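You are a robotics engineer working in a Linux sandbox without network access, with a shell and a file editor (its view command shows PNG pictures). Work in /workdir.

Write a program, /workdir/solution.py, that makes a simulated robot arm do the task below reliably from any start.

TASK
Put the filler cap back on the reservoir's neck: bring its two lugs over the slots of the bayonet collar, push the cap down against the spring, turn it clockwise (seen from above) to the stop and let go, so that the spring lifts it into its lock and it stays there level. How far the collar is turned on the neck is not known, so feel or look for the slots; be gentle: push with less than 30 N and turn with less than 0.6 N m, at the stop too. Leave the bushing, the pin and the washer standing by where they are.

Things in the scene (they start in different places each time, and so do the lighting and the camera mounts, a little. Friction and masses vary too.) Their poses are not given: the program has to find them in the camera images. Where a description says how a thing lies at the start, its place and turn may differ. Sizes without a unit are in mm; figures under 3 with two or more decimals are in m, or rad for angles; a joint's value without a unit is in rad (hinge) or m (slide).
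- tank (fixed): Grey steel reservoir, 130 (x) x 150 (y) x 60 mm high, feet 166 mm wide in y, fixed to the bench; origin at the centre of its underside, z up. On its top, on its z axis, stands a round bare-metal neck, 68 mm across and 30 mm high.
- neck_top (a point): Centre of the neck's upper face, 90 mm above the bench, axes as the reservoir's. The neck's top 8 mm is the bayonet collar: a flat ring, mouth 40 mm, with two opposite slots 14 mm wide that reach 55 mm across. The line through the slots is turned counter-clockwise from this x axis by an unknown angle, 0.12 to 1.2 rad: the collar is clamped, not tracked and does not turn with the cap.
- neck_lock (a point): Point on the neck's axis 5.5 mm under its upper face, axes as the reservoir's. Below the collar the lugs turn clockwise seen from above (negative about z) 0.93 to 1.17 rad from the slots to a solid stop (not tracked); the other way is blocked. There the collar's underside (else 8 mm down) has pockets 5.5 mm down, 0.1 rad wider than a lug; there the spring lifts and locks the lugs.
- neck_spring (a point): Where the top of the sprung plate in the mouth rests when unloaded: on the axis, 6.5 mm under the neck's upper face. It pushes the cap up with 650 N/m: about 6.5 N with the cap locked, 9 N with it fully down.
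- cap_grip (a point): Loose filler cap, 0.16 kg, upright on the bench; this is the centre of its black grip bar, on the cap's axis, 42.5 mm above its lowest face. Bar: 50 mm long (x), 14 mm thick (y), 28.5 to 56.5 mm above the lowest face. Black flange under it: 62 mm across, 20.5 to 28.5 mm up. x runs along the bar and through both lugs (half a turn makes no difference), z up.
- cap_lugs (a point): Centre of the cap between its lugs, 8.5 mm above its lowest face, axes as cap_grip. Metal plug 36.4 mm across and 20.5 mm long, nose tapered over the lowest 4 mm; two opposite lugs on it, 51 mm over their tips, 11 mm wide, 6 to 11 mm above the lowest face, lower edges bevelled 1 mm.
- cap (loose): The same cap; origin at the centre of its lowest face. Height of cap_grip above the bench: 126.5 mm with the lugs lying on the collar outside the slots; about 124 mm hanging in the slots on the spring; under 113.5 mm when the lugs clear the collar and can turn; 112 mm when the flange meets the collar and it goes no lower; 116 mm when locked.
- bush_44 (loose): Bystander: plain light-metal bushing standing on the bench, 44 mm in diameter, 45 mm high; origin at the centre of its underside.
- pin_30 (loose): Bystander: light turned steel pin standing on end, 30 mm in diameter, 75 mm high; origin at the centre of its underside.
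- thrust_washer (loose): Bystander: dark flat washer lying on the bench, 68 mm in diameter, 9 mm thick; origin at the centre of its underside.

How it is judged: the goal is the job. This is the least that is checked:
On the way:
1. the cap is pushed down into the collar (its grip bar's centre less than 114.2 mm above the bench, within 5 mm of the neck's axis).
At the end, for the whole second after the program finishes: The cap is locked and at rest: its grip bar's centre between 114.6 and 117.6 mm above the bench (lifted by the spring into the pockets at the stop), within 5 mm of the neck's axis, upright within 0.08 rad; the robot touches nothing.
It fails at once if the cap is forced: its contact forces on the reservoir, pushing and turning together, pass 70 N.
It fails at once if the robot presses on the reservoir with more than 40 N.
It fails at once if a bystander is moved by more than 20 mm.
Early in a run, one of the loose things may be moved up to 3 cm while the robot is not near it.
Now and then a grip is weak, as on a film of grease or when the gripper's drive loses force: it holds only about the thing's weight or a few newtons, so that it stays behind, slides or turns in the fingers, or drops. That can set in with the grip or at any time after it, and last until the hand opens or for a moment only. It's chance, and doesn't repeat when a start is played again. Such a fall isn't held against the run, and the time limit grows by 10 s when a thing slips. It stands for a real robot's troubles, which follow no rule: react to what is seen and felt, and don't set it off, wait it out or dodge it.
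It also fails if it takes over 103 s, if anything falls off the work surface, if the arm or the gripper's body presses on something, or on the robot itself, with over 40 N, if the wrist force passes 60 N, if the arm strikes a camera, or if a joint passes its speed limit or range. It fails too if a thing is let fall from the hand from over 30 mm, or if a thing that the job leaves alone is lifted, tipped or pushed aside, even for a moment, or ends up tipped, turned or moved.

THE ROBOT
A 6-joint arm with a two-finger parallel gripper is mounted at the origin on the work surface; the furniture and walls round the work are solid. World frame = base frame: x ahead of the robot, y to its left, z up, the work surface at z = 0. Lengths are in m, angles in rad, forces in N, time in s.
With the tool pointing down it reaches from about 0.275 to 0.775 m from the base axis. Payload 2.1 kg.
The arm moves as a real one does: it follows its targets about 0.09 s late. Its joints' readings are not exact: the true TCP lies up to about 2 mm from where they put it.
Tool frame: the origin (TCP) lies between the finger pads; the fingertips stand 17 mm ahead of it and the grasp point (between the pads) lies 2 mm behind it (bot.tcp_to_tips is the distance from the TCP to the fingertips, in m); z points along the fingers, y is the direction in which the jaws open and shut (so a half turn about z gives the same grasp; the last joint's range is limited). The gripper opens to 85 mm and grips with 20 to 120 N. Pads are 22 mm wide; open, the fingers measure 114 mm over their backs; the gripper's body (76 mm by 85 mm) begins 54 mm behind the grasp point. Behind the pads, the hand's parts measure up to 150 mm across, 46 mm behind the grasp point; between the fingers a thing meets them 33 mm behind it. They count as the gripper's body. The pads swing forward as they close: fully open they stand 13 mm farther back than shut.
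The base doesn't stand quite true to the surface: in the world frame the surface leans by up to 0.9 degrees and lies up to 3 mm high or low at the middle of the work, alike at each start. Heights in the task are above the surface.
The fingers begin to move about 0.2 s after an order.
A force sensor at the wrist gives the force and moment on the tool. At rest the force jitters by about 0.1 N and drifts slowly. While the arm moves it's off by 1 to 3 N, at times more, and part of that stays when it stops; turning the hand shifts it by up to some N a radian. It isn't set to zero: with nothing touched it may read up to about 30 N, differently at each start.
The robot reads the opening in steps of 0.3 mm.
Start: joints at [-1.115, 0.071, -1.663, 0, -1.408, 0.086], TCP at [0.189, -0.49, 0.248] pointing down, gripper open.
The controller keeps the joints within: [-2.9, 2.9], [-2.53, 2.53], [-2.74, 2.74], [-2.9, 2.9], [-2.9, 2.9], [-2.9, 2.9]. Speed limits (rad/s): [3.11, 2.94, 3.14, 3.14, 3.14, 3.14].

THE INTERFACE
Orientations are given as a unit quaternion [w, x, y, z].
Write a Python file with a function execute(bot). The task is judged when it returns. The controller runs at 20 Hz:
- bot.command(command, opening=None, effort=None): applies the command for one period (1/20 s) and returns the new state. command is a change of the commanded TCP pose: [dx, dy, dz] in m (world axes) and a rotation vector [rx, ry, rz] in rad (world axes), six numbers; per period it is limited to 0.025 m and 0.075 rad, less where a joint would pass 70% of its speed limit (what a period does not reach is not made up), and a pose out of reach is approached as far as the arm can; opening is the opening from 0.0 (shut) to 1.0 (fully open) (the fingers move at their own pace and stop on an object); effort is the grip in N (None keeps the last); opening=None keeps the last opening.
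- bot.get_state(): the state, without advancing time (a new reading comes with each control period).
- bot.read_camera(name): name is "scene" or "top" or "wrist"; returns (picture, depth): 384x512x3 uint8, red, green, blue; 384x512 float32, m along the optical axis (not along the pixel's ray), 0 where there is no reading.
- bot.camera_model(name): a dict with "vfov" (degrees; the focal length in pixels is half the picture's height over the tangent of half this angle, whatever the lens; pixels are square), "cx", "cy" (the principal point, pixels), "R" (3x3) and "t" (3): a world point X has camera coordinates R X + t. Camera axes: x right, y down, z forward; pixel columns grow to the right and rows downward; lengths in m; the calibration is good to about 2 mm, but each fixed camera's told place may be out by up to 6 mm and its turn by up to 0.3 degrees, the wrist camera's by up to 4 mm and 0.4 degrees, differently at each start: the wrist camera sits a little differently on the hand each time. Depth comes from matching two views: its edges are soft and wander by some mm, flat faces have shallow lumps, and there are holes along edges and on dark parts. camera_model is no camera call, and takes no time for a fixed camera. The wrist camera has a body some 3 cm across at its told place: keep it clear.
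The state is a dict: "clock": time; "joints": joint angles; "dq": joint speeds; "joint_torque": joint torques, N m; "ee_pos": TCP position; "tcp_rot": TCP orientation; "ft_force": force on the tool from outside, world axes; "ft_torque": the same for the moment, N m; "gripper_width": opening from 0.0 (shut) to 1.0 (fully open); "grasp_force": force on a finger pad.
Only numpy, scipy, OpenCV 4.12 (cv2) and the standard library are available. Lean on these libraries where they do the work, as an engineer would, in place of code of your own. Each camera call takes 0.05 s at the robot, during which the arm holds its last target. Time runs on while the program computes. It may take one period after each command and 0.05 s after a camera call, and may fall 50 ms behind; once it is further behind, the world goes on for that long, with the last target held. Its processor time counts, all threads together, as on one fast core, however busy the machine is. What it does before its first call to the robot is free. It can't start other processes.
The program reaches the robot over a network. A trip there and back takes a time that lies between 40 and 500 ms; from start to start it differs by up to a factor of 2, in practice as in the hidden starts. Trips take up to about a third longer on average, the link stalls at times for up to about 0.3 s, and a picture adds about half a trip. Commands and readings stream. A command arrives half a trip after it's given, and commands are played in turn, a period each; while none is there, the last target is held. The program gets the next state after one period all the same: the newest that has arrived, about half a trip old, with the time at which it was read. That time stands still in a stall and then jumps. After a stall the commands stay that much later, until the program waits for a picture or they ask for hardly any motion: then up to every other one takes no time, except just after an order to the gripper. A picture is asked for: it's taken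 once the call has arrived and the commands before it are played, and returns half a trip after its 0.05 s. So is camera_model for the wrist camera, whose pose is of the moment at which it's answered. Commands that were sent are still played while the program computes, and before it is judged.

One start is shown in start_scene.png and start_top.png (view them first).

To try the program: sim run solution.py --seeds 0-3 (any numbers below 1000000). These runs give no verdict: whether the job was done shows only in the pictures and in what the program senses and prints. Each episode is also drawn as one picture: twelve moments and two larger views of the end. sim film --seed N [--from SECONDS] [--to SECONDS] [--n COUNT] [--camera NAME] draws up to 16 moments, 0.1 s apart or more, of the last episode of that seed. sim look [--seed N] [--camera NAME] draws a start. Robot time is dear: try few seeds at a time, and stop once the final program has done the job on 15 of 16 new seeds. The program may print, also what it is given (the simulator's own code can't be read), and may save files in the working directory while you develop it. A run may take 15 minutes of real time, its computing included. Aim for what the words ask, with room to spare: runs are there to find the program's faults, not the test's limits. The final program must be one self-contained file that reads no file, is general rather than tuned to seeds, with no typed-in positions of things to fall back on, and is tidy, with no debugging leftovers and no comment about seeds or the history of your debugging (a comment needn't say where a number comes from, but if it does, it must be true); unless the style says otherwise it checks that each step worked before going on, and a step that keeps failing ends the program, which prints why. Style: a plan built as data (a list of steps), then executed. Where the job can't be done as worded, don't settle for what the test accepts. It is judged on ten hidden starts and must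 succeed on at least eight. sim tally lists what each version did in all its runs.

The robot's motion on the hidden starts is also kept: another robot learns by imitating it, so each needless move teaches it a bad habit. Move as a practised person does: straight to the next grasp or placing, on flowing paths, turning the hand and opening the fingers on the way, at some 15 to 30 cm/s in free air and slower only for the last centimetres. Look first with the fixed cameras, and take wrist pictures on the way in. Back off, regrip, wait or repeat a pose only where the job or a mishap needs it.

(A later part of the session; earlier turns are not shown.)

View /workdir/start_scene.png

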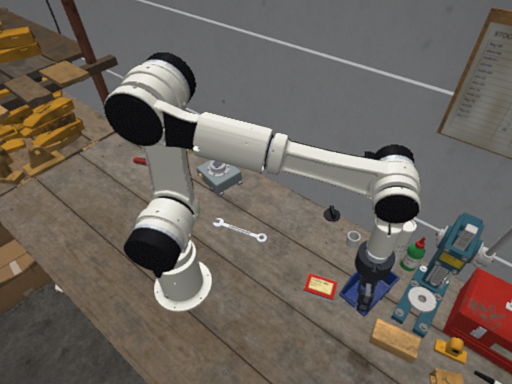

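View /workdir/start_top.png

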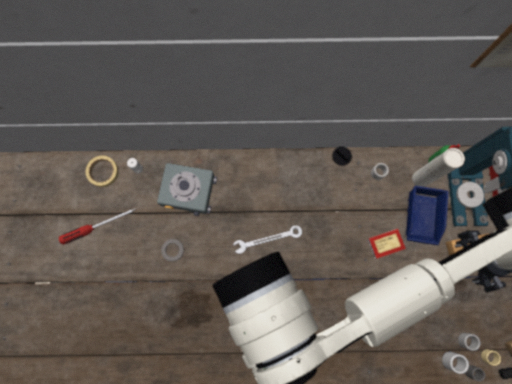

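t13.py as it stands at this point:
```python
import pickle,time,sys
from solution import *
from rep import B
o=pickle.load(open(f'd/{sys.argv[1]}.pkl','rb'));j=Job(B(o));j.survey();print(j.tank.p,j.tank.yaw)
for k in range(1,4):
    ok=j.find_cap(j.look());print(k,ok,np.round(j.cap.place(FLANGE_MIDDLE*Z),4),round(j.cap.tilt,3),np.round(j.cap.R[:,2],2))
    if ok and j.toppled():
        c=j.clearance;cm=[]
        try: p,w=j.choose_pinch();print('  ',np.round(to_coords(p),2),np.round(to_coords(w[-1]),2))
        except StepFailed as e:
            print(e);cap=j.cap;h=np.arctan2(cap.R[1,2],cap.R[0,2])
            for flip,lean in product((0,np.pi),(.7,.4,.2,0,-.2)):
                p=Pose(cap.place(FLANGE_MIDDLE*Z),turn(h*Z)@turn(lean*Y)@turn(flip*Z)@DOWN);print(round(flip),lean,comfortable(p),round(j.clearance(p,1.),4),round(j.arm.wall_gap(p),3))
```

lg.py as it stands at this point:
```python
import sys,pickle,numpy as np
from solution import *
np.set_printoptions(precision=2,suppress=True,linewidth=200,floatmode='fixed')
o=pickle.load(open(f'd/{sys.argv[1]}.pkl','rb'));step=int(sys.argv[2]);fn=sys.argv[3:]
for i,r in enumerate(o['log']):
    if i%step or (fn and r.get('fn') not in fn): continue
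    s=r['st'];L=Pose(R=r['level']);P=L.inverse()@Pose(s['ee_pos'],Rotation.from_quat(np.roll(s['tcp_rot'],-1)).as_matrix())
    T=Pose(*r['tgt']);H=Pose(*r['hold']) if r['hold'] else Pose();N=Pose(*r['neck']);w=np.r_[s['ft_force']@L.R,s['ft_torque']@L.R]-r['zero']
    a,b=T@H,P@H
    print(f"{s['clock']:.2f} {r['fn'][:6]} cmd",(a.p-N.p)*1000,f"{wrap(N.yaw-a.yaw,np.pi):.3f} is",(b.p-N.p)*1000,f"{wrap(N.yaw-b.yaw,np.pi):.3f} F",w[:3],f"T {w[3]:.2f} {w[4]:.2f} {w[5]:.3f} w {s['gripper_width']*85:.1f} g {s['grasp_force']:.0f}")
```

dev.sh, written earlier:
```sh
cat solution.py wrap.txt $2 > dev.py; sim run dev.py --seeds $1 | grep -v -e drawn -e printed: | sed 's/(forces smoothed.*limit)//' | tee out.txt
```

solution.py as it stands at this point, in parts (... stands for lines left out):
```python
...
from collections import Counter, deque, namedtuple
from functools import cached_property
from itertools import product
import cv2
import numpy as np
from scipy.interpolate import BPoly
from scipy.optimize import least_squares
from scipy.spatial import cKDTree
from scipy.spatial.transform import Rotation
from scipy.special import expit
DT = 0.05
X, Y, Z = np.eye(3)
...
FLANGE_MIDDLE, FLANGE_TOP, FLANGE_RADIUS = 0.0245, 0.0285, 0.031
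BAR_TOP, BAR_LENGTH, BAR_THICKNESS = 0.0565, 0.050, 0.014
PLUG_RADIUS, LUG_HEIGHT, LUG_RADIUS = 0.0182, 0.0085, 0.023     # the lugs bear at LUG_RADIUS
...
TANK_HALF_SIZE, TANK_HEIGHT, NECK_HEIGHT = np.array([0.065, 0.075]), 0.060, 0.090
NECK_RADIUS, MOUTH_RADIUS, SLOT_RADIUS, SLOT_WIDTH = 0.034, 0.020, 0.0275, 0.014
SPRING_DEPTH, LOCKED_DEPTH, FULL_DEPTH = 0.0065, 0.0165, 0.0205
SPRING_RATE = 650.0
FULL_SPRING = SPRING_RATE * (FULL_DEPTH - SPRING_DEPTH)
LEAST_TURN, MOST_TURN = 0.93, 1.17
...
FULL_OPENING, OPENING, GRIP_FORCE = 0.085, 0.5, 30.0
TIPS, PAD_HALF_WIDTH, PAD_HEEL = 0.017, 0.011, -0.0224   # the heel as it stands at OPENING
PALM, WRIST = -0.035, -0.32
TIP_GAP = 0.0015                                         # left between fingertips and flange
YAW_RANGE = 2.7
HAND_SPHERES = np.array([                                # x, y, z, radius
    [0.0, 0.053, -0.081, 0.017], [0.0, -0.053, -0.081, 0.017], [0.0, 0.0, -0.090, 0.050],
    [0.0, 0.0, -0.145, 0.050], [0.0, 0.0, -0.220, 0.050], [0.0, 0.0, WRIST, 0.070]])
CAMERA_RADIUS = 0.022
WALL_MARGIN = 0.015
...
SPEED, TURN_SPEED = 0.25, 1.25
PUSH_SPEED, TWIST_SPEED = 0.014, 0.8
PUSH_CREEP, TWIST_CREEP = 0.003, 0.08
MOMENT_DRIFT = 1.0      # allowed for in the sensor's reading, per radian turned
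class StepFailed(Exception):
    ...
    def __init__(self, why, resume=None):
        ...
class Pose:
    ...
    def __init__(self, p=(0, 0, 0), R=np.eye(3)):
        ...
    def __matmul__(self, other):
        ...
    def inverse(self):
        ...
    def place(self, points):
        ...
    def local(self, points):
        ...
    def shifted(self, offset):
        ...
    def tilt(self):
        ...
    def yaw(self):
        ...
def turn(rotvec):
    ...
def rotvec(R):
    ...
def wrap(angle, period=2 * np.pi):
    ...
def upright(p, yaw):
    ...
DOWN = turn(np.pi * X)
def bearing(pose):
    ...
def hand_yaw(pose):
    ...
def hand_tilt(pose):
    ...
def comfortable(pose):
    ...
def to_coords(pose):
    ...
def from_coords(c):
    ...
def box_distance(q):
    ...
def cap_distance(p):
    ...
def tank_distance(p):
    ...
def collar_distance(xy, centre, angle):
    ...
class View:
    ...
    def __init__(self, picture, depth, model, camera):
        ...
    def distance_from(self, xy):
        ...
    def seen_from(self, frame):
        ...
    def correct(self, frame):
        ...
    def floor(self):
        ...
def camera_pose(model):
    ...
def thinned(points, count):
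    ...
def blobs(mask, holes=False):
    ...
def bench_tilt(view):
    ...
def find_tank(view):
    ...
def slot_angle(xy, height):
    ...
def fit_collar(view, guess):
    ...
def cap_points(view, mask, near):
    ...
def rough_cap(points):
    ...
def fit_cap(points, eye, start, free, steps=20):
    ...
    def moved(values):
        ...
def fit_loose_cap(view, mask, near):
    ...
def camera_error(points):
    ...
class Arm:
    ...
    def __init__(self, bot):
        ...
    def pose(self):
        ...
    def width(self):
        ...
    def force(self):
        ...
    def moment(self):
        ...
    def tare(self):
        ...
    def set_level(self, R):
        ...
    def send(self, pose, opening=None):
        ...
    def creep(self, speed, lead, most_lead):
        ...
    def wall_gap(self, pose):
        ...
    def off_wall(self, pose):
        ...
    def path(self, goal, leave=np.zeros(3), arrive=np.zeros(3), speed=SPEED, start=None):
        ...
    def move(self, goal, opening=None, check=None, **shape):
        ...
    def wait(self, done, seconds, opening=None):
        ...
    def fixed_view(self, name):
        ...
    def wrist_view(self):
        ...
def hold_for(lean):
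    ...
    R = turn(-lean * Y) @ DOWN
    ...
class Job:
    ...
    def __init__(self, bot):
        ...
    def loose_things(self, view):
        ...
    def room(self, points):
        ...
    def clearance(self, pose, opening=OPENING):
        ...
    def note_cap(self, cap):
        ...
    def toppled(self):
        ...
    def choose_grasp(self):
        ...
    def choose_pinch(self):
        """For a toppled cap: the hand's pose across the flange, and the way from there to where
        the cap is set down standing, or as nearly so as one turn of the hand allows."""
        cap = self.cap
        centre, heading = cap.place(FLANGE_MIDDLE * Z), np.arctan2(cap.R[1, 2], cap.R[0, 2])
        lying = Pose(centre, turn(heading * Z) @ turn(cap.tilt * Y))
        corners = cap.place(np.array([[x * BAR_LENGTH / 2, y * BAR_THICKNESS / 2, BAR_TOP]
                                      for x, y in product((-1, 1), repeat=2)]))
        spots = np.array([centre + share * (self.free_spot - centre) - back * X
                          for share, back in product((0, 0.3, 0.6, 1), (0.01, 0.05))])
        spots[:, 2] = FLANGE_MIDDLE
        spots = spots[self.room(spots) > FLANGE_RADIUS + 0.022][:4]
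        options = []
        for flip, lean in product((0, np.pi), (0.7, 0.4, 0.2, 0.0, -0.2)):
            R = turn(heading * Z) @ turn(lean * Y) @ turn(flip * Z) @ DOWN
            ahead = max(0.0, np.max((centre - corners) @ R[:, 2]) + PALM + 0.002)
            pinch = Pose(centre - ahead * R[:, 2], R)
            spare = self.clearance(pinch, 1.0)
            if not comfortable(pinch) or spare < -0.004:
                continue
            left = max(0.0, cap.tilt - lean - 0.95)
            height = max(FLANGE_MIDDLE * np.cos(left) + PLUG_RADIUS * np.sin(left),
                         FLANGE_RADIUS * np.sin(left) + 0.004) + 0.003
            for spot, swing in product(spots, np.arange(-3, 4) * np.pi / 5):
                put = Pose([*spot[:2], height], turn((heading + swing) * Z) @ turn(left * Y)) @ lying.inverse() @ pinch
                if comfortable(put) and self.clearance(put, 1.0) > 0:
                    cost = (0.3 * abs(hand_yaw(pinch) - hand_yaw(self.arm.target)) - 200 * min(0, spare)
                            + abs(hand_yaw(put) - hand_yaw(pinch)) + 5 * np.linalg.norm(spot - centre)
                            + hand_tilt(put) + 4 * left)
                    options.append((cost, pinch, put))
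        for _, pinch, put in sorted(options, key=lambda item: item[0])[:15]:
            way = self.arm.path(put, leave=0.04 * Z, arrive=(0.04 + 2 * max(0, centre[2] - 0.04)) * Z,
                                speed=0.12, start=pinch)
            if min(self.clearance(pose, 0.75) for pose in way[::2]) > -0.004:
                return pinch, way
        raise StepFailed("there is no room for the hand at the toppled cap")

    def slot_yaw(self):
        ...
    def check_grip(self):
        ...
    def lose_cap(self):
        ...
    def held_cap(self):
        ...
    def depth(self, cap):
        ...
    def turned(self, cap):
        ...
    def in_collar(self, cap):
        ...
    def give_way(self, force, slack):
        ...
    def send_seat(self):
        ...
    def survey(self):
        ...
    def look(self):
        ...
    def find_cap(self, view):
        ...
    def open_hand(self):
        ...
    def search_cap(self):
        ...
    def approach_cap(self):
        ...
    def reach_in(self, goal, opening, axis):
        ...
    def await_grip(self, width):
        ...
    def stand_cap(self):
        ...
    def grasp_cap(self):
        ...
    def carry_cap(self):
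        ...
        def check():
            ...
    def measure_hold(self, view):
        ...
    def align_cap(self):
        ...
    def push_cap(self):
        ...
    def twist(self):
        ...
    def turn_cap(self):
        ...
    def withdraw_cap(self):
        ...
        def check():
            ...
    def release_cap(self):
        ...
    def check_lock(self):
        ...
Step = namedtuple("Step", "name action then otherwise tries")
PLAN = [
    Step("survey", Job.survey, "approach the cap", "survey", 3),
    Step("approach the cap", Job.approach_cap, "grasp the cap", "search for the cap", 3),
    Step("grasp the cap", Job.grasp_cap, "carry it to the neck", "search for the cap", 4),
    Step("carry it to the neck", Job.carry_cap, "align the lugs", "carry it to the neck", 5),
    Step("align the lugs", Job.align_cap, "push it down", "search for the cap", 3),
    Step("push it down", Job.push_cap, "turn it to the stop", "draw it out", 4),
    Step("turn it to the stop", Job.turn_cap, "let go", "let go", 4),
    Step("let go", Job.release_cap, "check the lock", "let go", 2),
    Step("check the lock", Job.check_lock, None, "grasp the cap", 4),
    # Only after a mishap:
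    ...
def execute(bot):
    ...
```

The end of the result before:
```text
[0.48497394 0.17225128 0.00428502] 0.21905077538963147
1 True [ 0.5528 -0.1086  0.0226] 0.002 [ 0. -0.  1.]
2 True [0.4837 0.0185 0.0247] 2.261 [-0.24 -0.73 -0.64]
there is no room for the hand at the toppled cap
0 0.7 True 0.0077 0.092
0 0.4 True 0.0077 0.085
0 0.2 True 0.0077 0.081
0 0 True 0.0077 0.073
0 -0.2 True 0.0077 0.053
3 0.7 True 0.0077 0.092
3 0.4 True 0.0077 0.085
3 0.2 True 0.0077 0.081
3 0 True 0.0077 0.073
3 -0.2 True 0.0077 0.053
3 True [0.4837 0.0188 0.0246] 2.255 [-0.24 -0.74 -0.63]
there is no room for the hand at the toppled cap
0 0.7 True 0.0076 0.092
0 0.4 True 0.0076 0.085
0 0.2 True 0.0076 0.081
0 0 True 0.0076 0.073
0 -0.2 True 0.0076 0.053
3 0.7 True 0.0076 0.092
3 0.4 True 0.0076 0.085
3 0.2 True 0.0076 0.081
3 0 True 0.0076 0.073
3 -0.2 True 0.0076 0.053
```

```bash
cd /workdir; sed -i 's|np.arange(-3, 4) \* np.pi / 5|np.arange(12) * np.pi / 6|; s/FLANGE_RADIUS + 0.022\]\[:4\]/FLANGE_RADIUS + 0.022][::2]/' solution.py; python3 - <<'E'
s=open('/workdir/solution.py').read()
s=s.replace("product((0, 0.3, 0.6, 1), (0.01, 0.05))","product((0, 0.5, 1), (0.01, 0.06))").replace("FLANGE_RADIUS + 0.022][::2]","FLANGE_RADIUS + 0.022]")
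open('/workdir/solution.py','w').write(s)
E
time python3 t13.py 2d08179b;  sh dev.sh 7-9 x3.txt; sh dev.sh 12-13 x3.txt
```

```text
[0.48497394 0.17225128 0.00428502] 0.21905077538963147
1 True [ 0.5528 -0.1086  0.0226] 0.002 [ 0. -0.  1.]
2 True [0.4837 0.0185 0.0247] 2.261 [-0.24 -0.73 -0.64]
   [ 0.48  0.02  0.02  0.66 -0.22 -1.89] [ 0.45 -0.05  0.03 -0.9   0.3  -1.89]
3 True [0.4837 0.0188 0.0246] 2.255 [-0.24 -0.74 -0.63]
   [ 0.48  0.02  0.02  0.66 -0.22 -1.89] [ 0.45 -0.05  0.03 -0.9   0.3  -1.89]
seed 7: ran (13.15 s, 2.01 s of it while the program computed)
  peaks : {'wrist_N': 9.01, 'joint_speed': 0.3}
    drop at tick 13
    Step 'carry it to the neck' failed at 6.2 s: the cap has left the fingers.
    Step 'approach the cap' failed at 7.8 s: there is no room for the hand at the toppled cap.
    Step 'approach the cap' failed at 9.3 s: there is no room for the hand at the toppled cap.
    Step 'approach the cap' failed at 10.8 s: there is no room for the hand at the toppled cap.
    Giving up: that step has failed 3 times.
    log 18334681 mount [0.     0.0002 0.0016] lean 0.0 neck [0.4708 0.1853 0.09  ] cap [0.4832 0.0712 0.0391] wall 0.6197924
    appro@0.3 grasp@3.5 carry@4.9 searc@6.2
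seed 8: ran (25.13 s, 0.15 s of it while the program computed)
  peaks : {'wrist_N': 20.71, 'joint_speed': 0.43}
    drop at tick 14
    Step 'carry it to the neck' failed at 6.0 s: the cap has left the fingers.
    The cap is locked: 16.6 mm down, turned 1.03 rad, tilted 0.009 rad.
    log 01c6b8f9 mount [0.0007 0.0005 0.0018] lean -0.007848324280891312 neck [0.4184 0.1988 0.0907] cap [0.4184 0.1967 0.0741] wall 0.6201726
    peak push 21.4 lateral 9.1 twist 0.21 slide [-0.6335 -0.      1.911 ] mingrip 0.0
    appro@0.4 grasp@3.1 carry@4.6 searc@6.1 appro@8.1 grasp@9.5 carry@11.0 align@13.1 push_@14.6 turn_@17.6 relea@22.0 check@23.4
seed 9: ran (49.02 s, 2.73 s of it while the program computed)
  peaks : {'wrist_N': 18.78, 'joint_speed': 0.39}
    drop at tick 20
    Step 'carry it to the neck' failed at 6.3 s: the cap has left the fingers.
    The cap is locked: 16.5 mm down, turned 1.05 rad, tilted 0.005 rad.
    log 2d08179b mount [-0.0001 -0.0025  0.0021] lean -0.0021098261143381596 neck [0.4767 0.1718 0.0889] cap [0.4769 0.1707 0.0724] wall 0.62643933
    peak push 19.6 lateral 7.0 twist 0.18 slide [-0.0512 -0.      2.0395] mingrip 0.0
    appro@0.3 grasp@3.2 carry@4.7 searc@6.4 appro@9.2 stand@13.0 searc@19.7 appro@22.6 stand@24.9 searc@30.5 appro@31.8 grasp@34.3 carry@35.7 align@37.6 push_@38.6 turn_@41.5 relea@46.1 check@47.4
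3 run
seed 12: ran (23.69 s, 0.07 s of it while the program computed)
  peaks : {'wrist_N': 18.4, 'joint_speed': 0.47}
    drop at tick 3
    Step 'carry it to the neck' failed at 5.8 s: the cap has left the fingers.
    The cap is locked: 16.4 mm down, turned 0.89 rad, tilted 0.009 rad.
    log 23712a09 mount [-0.0016 -0.0007  0.0034] lean -0.0024199232433150097 neck [0.4444 0.1934 0.0884] cap [0.4438 0.1935 0.0721] wall 0.61930954
    peak push 20.1 lateral 5.4 twist 0.07 slide [-0.5437  0.      1.5604] mingrip 0.0
    appro@0.4 grasp@3.5 carry@5.0 searc@5.9 appro@7.6 grasp@10.6 carry@12.1 align@14.3 push_@15.3 turn_@18.2 relea@20.6 check@22.0
seed 13: ran (33.61 s, 0.61 s of it while the program computed)
  peaks : {'wrist_N': 19.26, 'joint_speed': 0.54}
    drop at tick 8
    Step 'carry it to the neck' failed at 6.0 s: the cap has left the fingers.
    The cap is locked: 16.3 mm down, turned 0.94 rad, tilted 0.006 rad.
    log 15c8112a mount [-0.0002 -0.003   0.0029] lean 0.00802502027758326 neck [0.426  0.1873 0.0864] cap [0.4262 0.1858 0.07  ] wall 0.62975943
    peak push 21.2 lateral 5.4 twist 0.20 slide [ 0.0653 -0.      1.2081] mingrip 0.0
    appro@0.3 grasp@3.3 carry@5.0 searc@6.0 appro@8.1 stand@10.2 searc@15.9 appro@18.0 grasp@19.9 carry@21.3 align@23.6 push_@24.5 turn_@27.6 relea@30.6 check@31.9
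2 run

real	0m2.812s
user	0m3.349s
sys	0m0.143s
```

```bash
cd /workdir; python3 lg.py 23712a09 1 turn_cap release_cap| tail -58|head -42| cut -c1-150; echo; python3 lg.py 18334681 1 grasp_cap carry_cap | sed -n 20,36p| cut -c1-150; echo; python3 lg.py 01c6b8f9 1 turn_cap release_cap| tail -52|head -32| cut -c1-150
```

```text
19.06 turn_c cmd [  0.00   0.00 -20.42] 0.101 is [  0.27  -0.16 -20.56] 0.063 F [ 1.21 -2.15 12.78] T -1.49 0.22 -0.459 w 13.3 g 34
19.12 turn_c cmd [  0.00   0.00 -20.42] 0.108 is [  0.29  -0.17 -20.55] 0.071 F [ 1.07 -2.16 12.78] T -1.50 0.21 -0.453 w 13.3 g 34
19.16 turn_c cmd [  0.00   0.00 -20.42] 0.115 is [  0.30  -0.18 -20.55] 0.077 F [ 1.10 -1.85 12.64] T -1.51 0.21 -0.454 w 13.3 g 34
19.21 turn_c cmd [  0.00   0.00 -20.42] 0.130 is [  0.30  -0.19 -20.55] 0.084 F [ 1.29 -1.52 12.55] T -1.51 0.21 -0.447 w 13.3 g 34
19.27 turn_c cmd [  0.00   0.00 -20.42] 0.152 is [  0.31  -0.20 -20.56] 0.093 F [ 1.24 -2.05 12.28] T -1.51 0.21 -0.450 w 13.3 g 34
19.29 turn_c cmd [  0.00   0.00 -20.42] 0.182 is [  0.31  -0.19 -20.55] 0.096 F [ 1.23 -1.88 12.37] T -1.50 0.20 -0.449 w 13.3 g 34
19.35 turn_c cmd [  0.00   0.00 -20.42] 0.219 is [  0.31  -0.21 -20.55] 0.105 F [ 1.34 -1.72 12.38] T -1.49 0.21 -0.437 w 13.3 g 34
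19.42 turn_c cmd [  0.00   0.00 -20.42] 0.259 is [  0.32  -0.21 -20.54] 0.118 F [ 1.46 -2.06 12.31] T -1.48 0.21 -0.433 w 13.3 g 34
19.45 turn_c cmd [  0.00   0.00 -20.42] 0.299 is [  0.34  -0.22 -20.54] 0.128 F [ 1.37 -1.84 12.60] T -1.48 0.21 -0.433 w 13.3 g 34
19.52 turn_c cmd [  0.00   0.00 -20.42] 0.339 is [  0.35  -0.24 -20.54] 0.156 F [ 0.88 -2.06 11.86] T -1.49 0.18 -0.404 w 13.3 g 34
19.56 turn_c cmd [  0.00   0.00 -20.42] 0.379 is [  0.36  -0.25 -20.54] 0.181 F [ 0.48 -2.53 11.70] T -1.50 0.17 -0.383 w 13.3 g 34
19.62 turn_c cmd [  0.00   0.00 -20.42] 0.419 is [  0.36  -0.24 -20.54] 0.221 F [ 0.96 -2.17 11.37] T -1.50 0.18 -0.372 w 13.3 g 34
19.67 turn_c cmd [  0.00   0.00 -20.42] 0.459 is [  0.37  -0.23 -20.54] 0.259 F [ 1.22 -2.46 11.50] T -1.48 0.19 -0.367 w 13.3 g 34
19.71 turn_c cmd [  0.00   0.00 -20.42] 0.499 is [  0.38  -0.21 -20.53] 0.292 F [ 0.82 -2.63 11.13] T -1.47 0.18 -0.337 w 13.3 g 34
19.75 turn_c cmd [  0.00   0.00 -20.42] 0.539 is [  0.37  -0.20 -20.52] 0.325 F [ 1.26 -2.58 10.92] T -1.45 0.18 -0.313 w 13.3 g 34
19.82 turn_c cmd [  0.00   0.00 -20.42] 0.579 is [  0.36  -0.18 -20.53] 0.378 F [ 0.94 -2.38 10.25] T -1.45 0.18 -0.287 w 13.3 g 34
19.87 turn_c cmd [  0.00   0.00 -20.42] 0.619 is [  0.37  -0.16 -20.52] 0.418 F [ 0.57 -1.96 10.43] T -1.42 0.18 -0.258 w 13.3 g 34
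19.91 turn_c cmd [  0.00   0.00 -20.42] 0.659 is [  0.37  -0.14 -20.52] 0.451 F [ 0.96 -2.20 10.16] T -1.41 0.18 -0.240 w 13.3 g 34
19.96 turn_c cmd [  0.00   0.00 -20.42] 0.699 is [  0.36  -0.12 -20.51] 0.491 F [ 0.84 -1.88 10.29] T -1.40 0.18 -0.219 w 13.3 g 34
20.00 turn_c cmd [  0.00   0.00 -20.42] 0.739 is [  0.36  -0.10 -20.51] 0.524 F [ 0.53 -1.65  9.98] T -1.38 0.17 -0.177 w 13.3 g 34
20.04 turn_c cmd [  0.00   0.00 -20.42] 0.779 is [  0.36  -0.10 -20.50] 0.558 F [ 0.48 -1.04 10.60] T -1.37 0.18 -0.171 w 13.3 g 34
20.11 turn_c cmd [  0.00   0.00 -20.42] 0.818 is [  0.35  -0.07 -20.50] 0.611 F [ 0.01 -1.61 10.07] T -1.34 0.21 -0.140 w 13.3 g 34
20.17 turn_c cmd [  0.00   0.00 -20.42] 0.850 is [  0.35  -0.05 -20.50] 0.658 F [ 0.49 -1.68 10.02] T -1.32 0.21 -0.106 w 13.3 g 34
20.22 turn_c cmd [  0.00   0.00 -20.42] 0.875 is [  0.34  -0.05 -20.50] 0.698 F [ 0.98 -1.70 10.02] T -1.31 0.23 -0.087 w 13.3 g 34
20.27 turn_c cmd [  0.00   0.00 -20.42] 0.890 is [  0.34  -0.03 -20.49] 0.738 F [ 1.07 -1.92 10.12] T -1.28 0.22 -0.057 w 13.3 g 34
20.31 turn_c cmd [  0.00   0.00 -20.42] 0.890 is [  0.33  -0.02 -20.49] 0.771 F [ 0.03 -1.57  9.86] T -1.28 0.22 -0.020 w 13.3 g 34
20.37 turn_c cmd [  0.00   0.00 -20.42] 0.891 is [  0.32  -0.01 -20.49] 0.814 F [-0.04 -1.20  9.19] T -1.27 0.22 0.010 w 13.3 g 34
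20.41 turn_c cmd [  0.00   0.00 -20.42] 0.891 is [  0.31   0.00 -20.49] 0.840 F [-0.25 -1.26  9.64] T -1.26 0.21 0.034 w 13.3 g 34
20.46 turn_c cmd [  0.00   0.00 -20.42] 0.892 is [  0.31   0.01 -20.48] 0.864 F [-0.40 -1.66  9.60] T -1.25 0.21 0.042 w 13.3 g 34
20.52 turn_c cmd [  0.00   0.00 -20.42] 0.892 is [  0.31   0.02 -20.48] 0.881 F [ 0.29 -0.92  9.18] T -1.28 0.24 0.055 w 13.3 g 34
20.57 turn_c cmd [  0.00   0.00 -20.42] 0.878 is [  0.31   0.02 -20.48] 0.886 F [ 0.09 -0.97  9.08] T -1.28 0.23 0.057 w 13.3 g 34
20.62 releas cmd [  0.00   0.00 -20.42] 0.878 is [  0.30   0.01 -20.49] 0.889 F [ 0.08 -1.11  8.82] T -1.27 0.22 0.070 w 13.3 g 34
20.66 releas cmd [  0.00   0.00 -20.42] 0.878 is [  0.31   0.01 -20.49] 0.890 F [-0.06 -0.81  8.97] T -1.27 0.23 0.069 w 13.3 g 34
20.72 releas cmd [  0.00   0.00 -20.42] 0.878 is [  0.31   0.01 -20.47] 0.891 F [-0.24 -0.96  8.87] T -1.27 0.23 0.076 w 13.3 g 34
20.77 releas cmd [  0.00   0.00 -20.42] 0.878 is [  0.30   0.02 -20.48] 0.886 F [-0.44 -0.83  9.02] T -1.20 0.30 -0.008 w 13.3 g 34
20.82 releas cmd [  0.00   0.00 -20.42] 0.878 is [  0.30   0.03 -20.48] 0.882 F [-0.76 -0.54  8.83] T -1.12 0.37 -0.037 w 13.3 g 34
20.86 releas cmd [  0.00   0.00 -20.42] 0.878 is [  0.30   0.03 -20.48] 0.880 F [-1.00 -0.34  8.99] T -1.08 0.40 -0.043 w 13.3 g 34
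20.92 releas cmd [  0.00   0.00 -20.42] 0.878 is [  0.28   0.04 -20.48] 0.879 F [-0.95 -0.60  9.13] T -1.15 0.40 -0.045 w 13.3 g 34
20.97 releas cmd [  0.00   0.00 -20.42] 0.878 is [  0.30   0.10 -20.47] 0.878 F [-0.89  2.43  8.36] T -0.59 0.38 0.002 w 16.9 g 3
21.01 releas cmd [  0.00   0.00 -20.42] 0.878 is [  0.28   0.15 -20.49] 0.878 F [-0.88  1.47  8.38] T -0.71 0.37 0.008 w 22.9 g 3
21.06 releas cmd [ -0.00   0.00 -20.32] 0.878 is [  0.25   0.19 -20.50] 0.878 F [-0.86  1.20  7.20] T -0.74 0.36 0.005 w 30.2 g 3
21.11 releas cmd [ -0.00   0.00 -19.85] 0.878 is [  0.25   0.19 -20.49] 0.878 F [-0.94  1.02  6.68] T -0.78 0.37 -0.001 w 37.8 g 2

4.41 grasp_ cmd [ -32.40 -219.09  -91.75] -1.295 is [ -32.78 -219.23  -87.67] -1.296 F [ 0.09 -0.41 -0.42] T -0.32 -0.11 -0.139 w 42.6 g 0
4.46 grasp_ cmd [ -32.40 -219.09  -91.81] -1.295 is [ -32.77 -219.25  -89.70] -1.296 F [ 0.53  0.05 -0.63] T -0.32 -0.12 -0.131 w 42.6 g 0
4.51 grasp_ cmd [ -32.40 -219.09  -91.81] -1.295 is [ -32.63 -219.25  -90.82] -1.296 F [ 0.26 -0.09 -0.51] T -0.32 -0.12 -0.138 w 42.6 g 0
4.56 grasp_ cmd [ -32.40 -219.09  -91.81] -1.295 is [ -32.42 -219.24  -91.25] -1.296 F [ 0.01 -0.09 -0.05] T -0.33 -0.12 -0.139 w 42.6 g 0
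4.61 grasp_ cmd [ -32.40 -219.09  -91.81] -1.295 is [ -32.20 -219.24  -91.29] -1.296 F [-0.02  0.16 -0.08] T -0.32 -0.12 -0.136 w 42.6 g 0
4.66 grasp_ cmd [ -32.40 -219.09  -91.81] -1.295 is [ -32.09 -219.23  -91.29] -1.295 F [ 0.09 -0.01 -0.23] T -0.32 -0.12 -0.134 w 36.5 g 0
4.71 grasp_ cmd [ -32.40 -219.09  -91.81] -1.295 is [ -32.06 -219.25  -91.29] -1.295 F [0.14 0.03 0.14] T -0.32 -0.12 -0.136 w 29.2 g 0
4.76 grasp_ cmd [ -32.40 -219.09  -91.81] -1.295 is [ -32.06 -219.24  -91.30] -1.295 F [ 0.04 -0.03  0.03] T -0.32 -0.11 -0.133 w 21.9 g 0
4.80 grasp_ cmd [ -32.40 -219.09  -91.81] -1.295 is [ -32.10 -219.24  -91.33] -1.296 F [-0.03  0.11  0.16] T -0.32 -0.11 -0.132 w 15.6 g 0
4.86 grasp_ cmd [ -32.40 -219.09  -91.81] -1.295 is [ -32.06 -219.26  -91.29] -1.295 F [-1.11 -0.57  9.15] T -0.53 0.27 -0.138 w 13.3 g 33
4.90 carry_ cmd [ -32.40 -219.09  -91.67] -1.295 is [ -32.07 -219.27  -91.29] -1.295 F [-0.99 -0.69  9.16] T -0.53 0.26 -0.135 w 13.3 g 33
4.96 carry_ cmd [ -32.41 -219.07  -91.01] -1.296 is [ -32.06 -219.27  -91.29] -1.295 F [-1.06 -0.71  9.24] T -0.52 0.26 -0.137 w 13.3 g 33
5.01 carry_ cmd [ -32.41 -219.01  -89.32] -1.296 is [ -32.06 -219.27  -91.29] -1.295 F [-1.16 -0.72  9.11] T -0.52 0.26 -0.135 w 13.3 g 33
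5.06 carry_ cmd [ -32.42 -218.90  -86.08] -1.297 is [ -32.06 -219.26  -91.28] -1.295 F [-1.15 -0.76  7.91] T -0.53 0.26 -0.143 w 13.3 g 33
5.11 carry_ cmd [ -32.45 -218.61  -80.91] -1.300 is [ -32.16 -219.25  -91.19] -1.295 F [ 0.36  0.31 -1.74] T -0.31 -0.13 -0.130 w 13.3 g 31
5.16 carry_ cmd [ -32.52 -217.84  -73.69] -1.308 is [ -32.66 -219.24  -90.61] -1.295 F [ 0.22 -0.07 -2.43] T -0.32 -0.12 -0.128 w 13.3 g 31
5.21 carry_ cmd [ -32.68 -216.17  -64.66] -1.326 is [ -33.71 -219.24  -89.00] -1.296 F [ 0.05 -0.23 -2.94] T -0.32 -0.09 -0.137 w 13.3 g 31

20.78 turn_c cmd [  0.04  -0.79 -20.64] 0.952 is [  0.66  -1.45 -20.60] 0.933 F [-3.16 -8.09  8.68] T 0.38 -0.02 0.008 w 13.3 g 34
20.82 turn_c cmd [  0.04  -0.79 -20.64] 0.956 is [  0.67  -1.46 -20.59] 0.936 F [-3.18 -8.23  8.87] T 0.38 -0.02 0.006 w 13.3 g 34
20.88 turn_c cmd [  0.04  -0.79 -20.64] 0.959 is [  0.67  -1.46 -20.59] 0.940 F [-3.16 -8.11  9.06] T 0.38 -0.02 0.010 w 13.3 g 34
20.92 turn_c cmd [  0.04  -0.79 -20.64] 0.963 is [  0.67  -1.46 -20.59] 0.943 F [-3.21 -7.97  9.06] T 0.39 -0.02 0.016 w 13.3 g 34
20.98 turn_c cmd [  0.04  -0.79 -20.64] 0.966 is [  0.67  -1.45 -20.59] 0.947 F [-3.33 -8.27  9.13] T 0.39 -0.02 0.006 w 13.3 g 34
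21.02 turn_c cmd [  0.04  -0.79 -20.64] 0.970 is [  0.67  -1.46 -20.59] 0.951 F [-3.41 -8.07  9.19] T 0.39 -0.01 0.011 w 13.3 g 34
21.07 turn_c cmd [  0.04  -0.79 -20.64] 0.974 is [  0.68  -1.46 -20.59] 0.954 F [-3.54 -7.98  9.06] T 0.39 -0.02 0.013 w 13.3 g 34
21.12 turn_c cmd [  0.04  -0.79 -20.64] 0.977 is [  0.67  -1.45 -20.59] 0.958 F [-3.59 -8.26  9.03] T 0.39 -0.02 0.009 w 13.3 g 34
21.18 turn_c cmd [  0.04  -0.79 -20.64] 0.981 is [  0.66  -1.45 -20.59] 0.962 F [-3.43 -8.48  8.90] T 0.39 -0.02 0.010 w 13.3 g 34
21.23 turn_c cmd [  0.04  -0.79 -20.64] 0.985 is [  0.66  -1.45 -20.59] 0.966 F [-3.28 -8.28  9.06] T 0.39 -0.03 0.010 w 13.3 g 34
21.28 turn_c cmd [  0.04  -0.79 -20.64] 0.989 is [  0.67  -1.45 -20.59] 0.969 F [-3.19 -8.43  8.83] T 0.40 -0.03 0.011 w 13.3 g 34
21.32 turn_c cmd [  0.04  -0.79 -20.64] 0.992 is [  0.67  -1.45 -20.59] 0.972 F [-3.37 -8.27  8.98] T 0.39 -0.03 0.015 w 13.3 g 34
21.37 turn_c cmd [  0.04  -0.79 -20.64] 0.996 is [  0.67  -1.45 -20.60] 0.975 F [-3.57 -8.14  8.93] T 0.40 -0.03 0.015 w 13.3 g 34
21.43 turn_c cmd [  0.04  -0.79 -20.64] 0.999 is [  0.67  -1.44 -20.60] 0.980 F [-3.22 -8.07  8.93] T 0.40 -0.03 0.012 w 13.3 g 34
21.46 turn_c cmd [  0.04  -0.79 -20.64] 1.003 is [  0.67  -1.45 -20.59] 0.982 F [-3.37 -8.19  8.75] T 0.40 -0.03 0.010 w 13.3 g 34
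21.52 turn_c cmd [  0.04  -0.79 -20.64] 1.006 is [  0.67  -1.44 -20.59] 0.987 F [-3.18 -8.12  8.63] T 0.39 -0.03 0.005 w 13.3 g 34
21.57 turn_c cmd [  0.04  -0.79 -20.64] 1.010 is [  0.66  -1.45 -20.59] 0.991 F [-3.23 -8.19  8.65] T 0.40 -0.03 0.006 w 13.3 g 34
21.63 turn_c cmd [  0.04  -0.79 -20.64] 1.014 is [  0.67  -1.44 -20.59] 0.995 F [-3.47 -8.29  8.56] T 0.40 -0.03 0.008 w 13.3 g 34
21.66 turn_c cmd [  0.04  -0.79 -20.64] 1.018 is [  0.68  -1.44 -20.58] 0.997 F [-3.67 -8.06  8.58] T 0.40 -0.03 0.013 w 13.3 g 34
21.72 turn_c cmd [  0.04  -0.79 -20.64] 1.021 is [  0.67  -1.44 -20.59] 1.001 F [-3.68 -8.18  8.79] T 0.40 -0.03 0.018 w 13.3 g 34
21.78 turn_c cmd [  0.04  -0.79 -20.64] 1.024 is [  0.68  -1.43 -20.59] 1.006 F [-3.38 -8.28  8.99] T 0.42 -0.04 0.024 w 13.3 g 34
21.82 turn_c cmd [  0.04  -0.79 -20.64] 1.028 is [  0.69  -1.43 -20.59] 1.009 F [-3.21 -7.87  8.69] T 0.43 -0.07 0.045 w 13.3 g 34
21.87 turn_c cmd [  0.04  -0.79 -20.64] 1.032 is [  0.71  -1.42 -20.59] 1.012 F [-3.38 -7.92  8.73] T 0.46 -0.11 0.070 w 13.3 g 34
21.93 turn_c cmd [  0.04  -0.79 -20.64] 1.009 is [  0.73  -1.41 -20.57] 1.016 F [-2.76 -8.01  8.30] T 0.51 -0.20 0.108 w 13.3 g 34
21.98 releas cmd [  0.04  -0.79 -20.64] 1.009 is [  0.76  -1.39 -20.56] 1.019 F [-2.41 -7.77  8.06] T 0.56 -0.28 0.123 w 13.3 g 34
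22.02 releas cmd [  0.04  -0.79 -20.64] 1.009 is [  0.78  -1.38 -20.56] 1.022 F [-1.90 -7.63  7.96] T 0.60 -0.34 0.144 w 13.3 g 34
22.07 releas cmd [  0.04  -0.79 -20.64] 1.009 is [  0.81  -1.36 -20.54] 1.026 F [-1.49 -7.30  7.34] T 0.66 -0.43 0.164 w 13.3 g 34
22.12 releas cmd [  0.04  -0.79 -20.64] 1.009 is [  0.82  -1.34 -20.53] 1.026 F [-1.97 -7.65  7.53] T 0.63 -0.40 0.128 w 13.3 g 34
22.18 releas cmd [  0.04  -0.79 -20.64] 1.009 is [  0.81  -1.34 -20.53] 1.017 F [-2.84 -7.88  8.17] T 0.60 -0.21 -0.037 w 13.3 g 34
22.23 releas cmd [  0.04  -0.79 -20.64] 1.009 is [  0.81  -1.34 -20.53] 1.013 F [-3.39 -7.90  8.60] T 0.55 -0.13 -0.053 w 13.3 g 34
22.28 releas cmd [  0.04  -0.79 -20.64] 1.009 is [  0.81  -1.34 -20.53] 1.011 F [-3.57 -7.95  8.89] T 0.52 -0.06 -0.067 w 13.3 g 34
22.31 releas cmd [  0.04  -0.79 -20.64] 1.009 is [  0.81  -1.34 -20.53] 1.011 F [-3.45 -7.93  8.88] T 0.51 -0.05 -0.075 w 13.3 g 34
```

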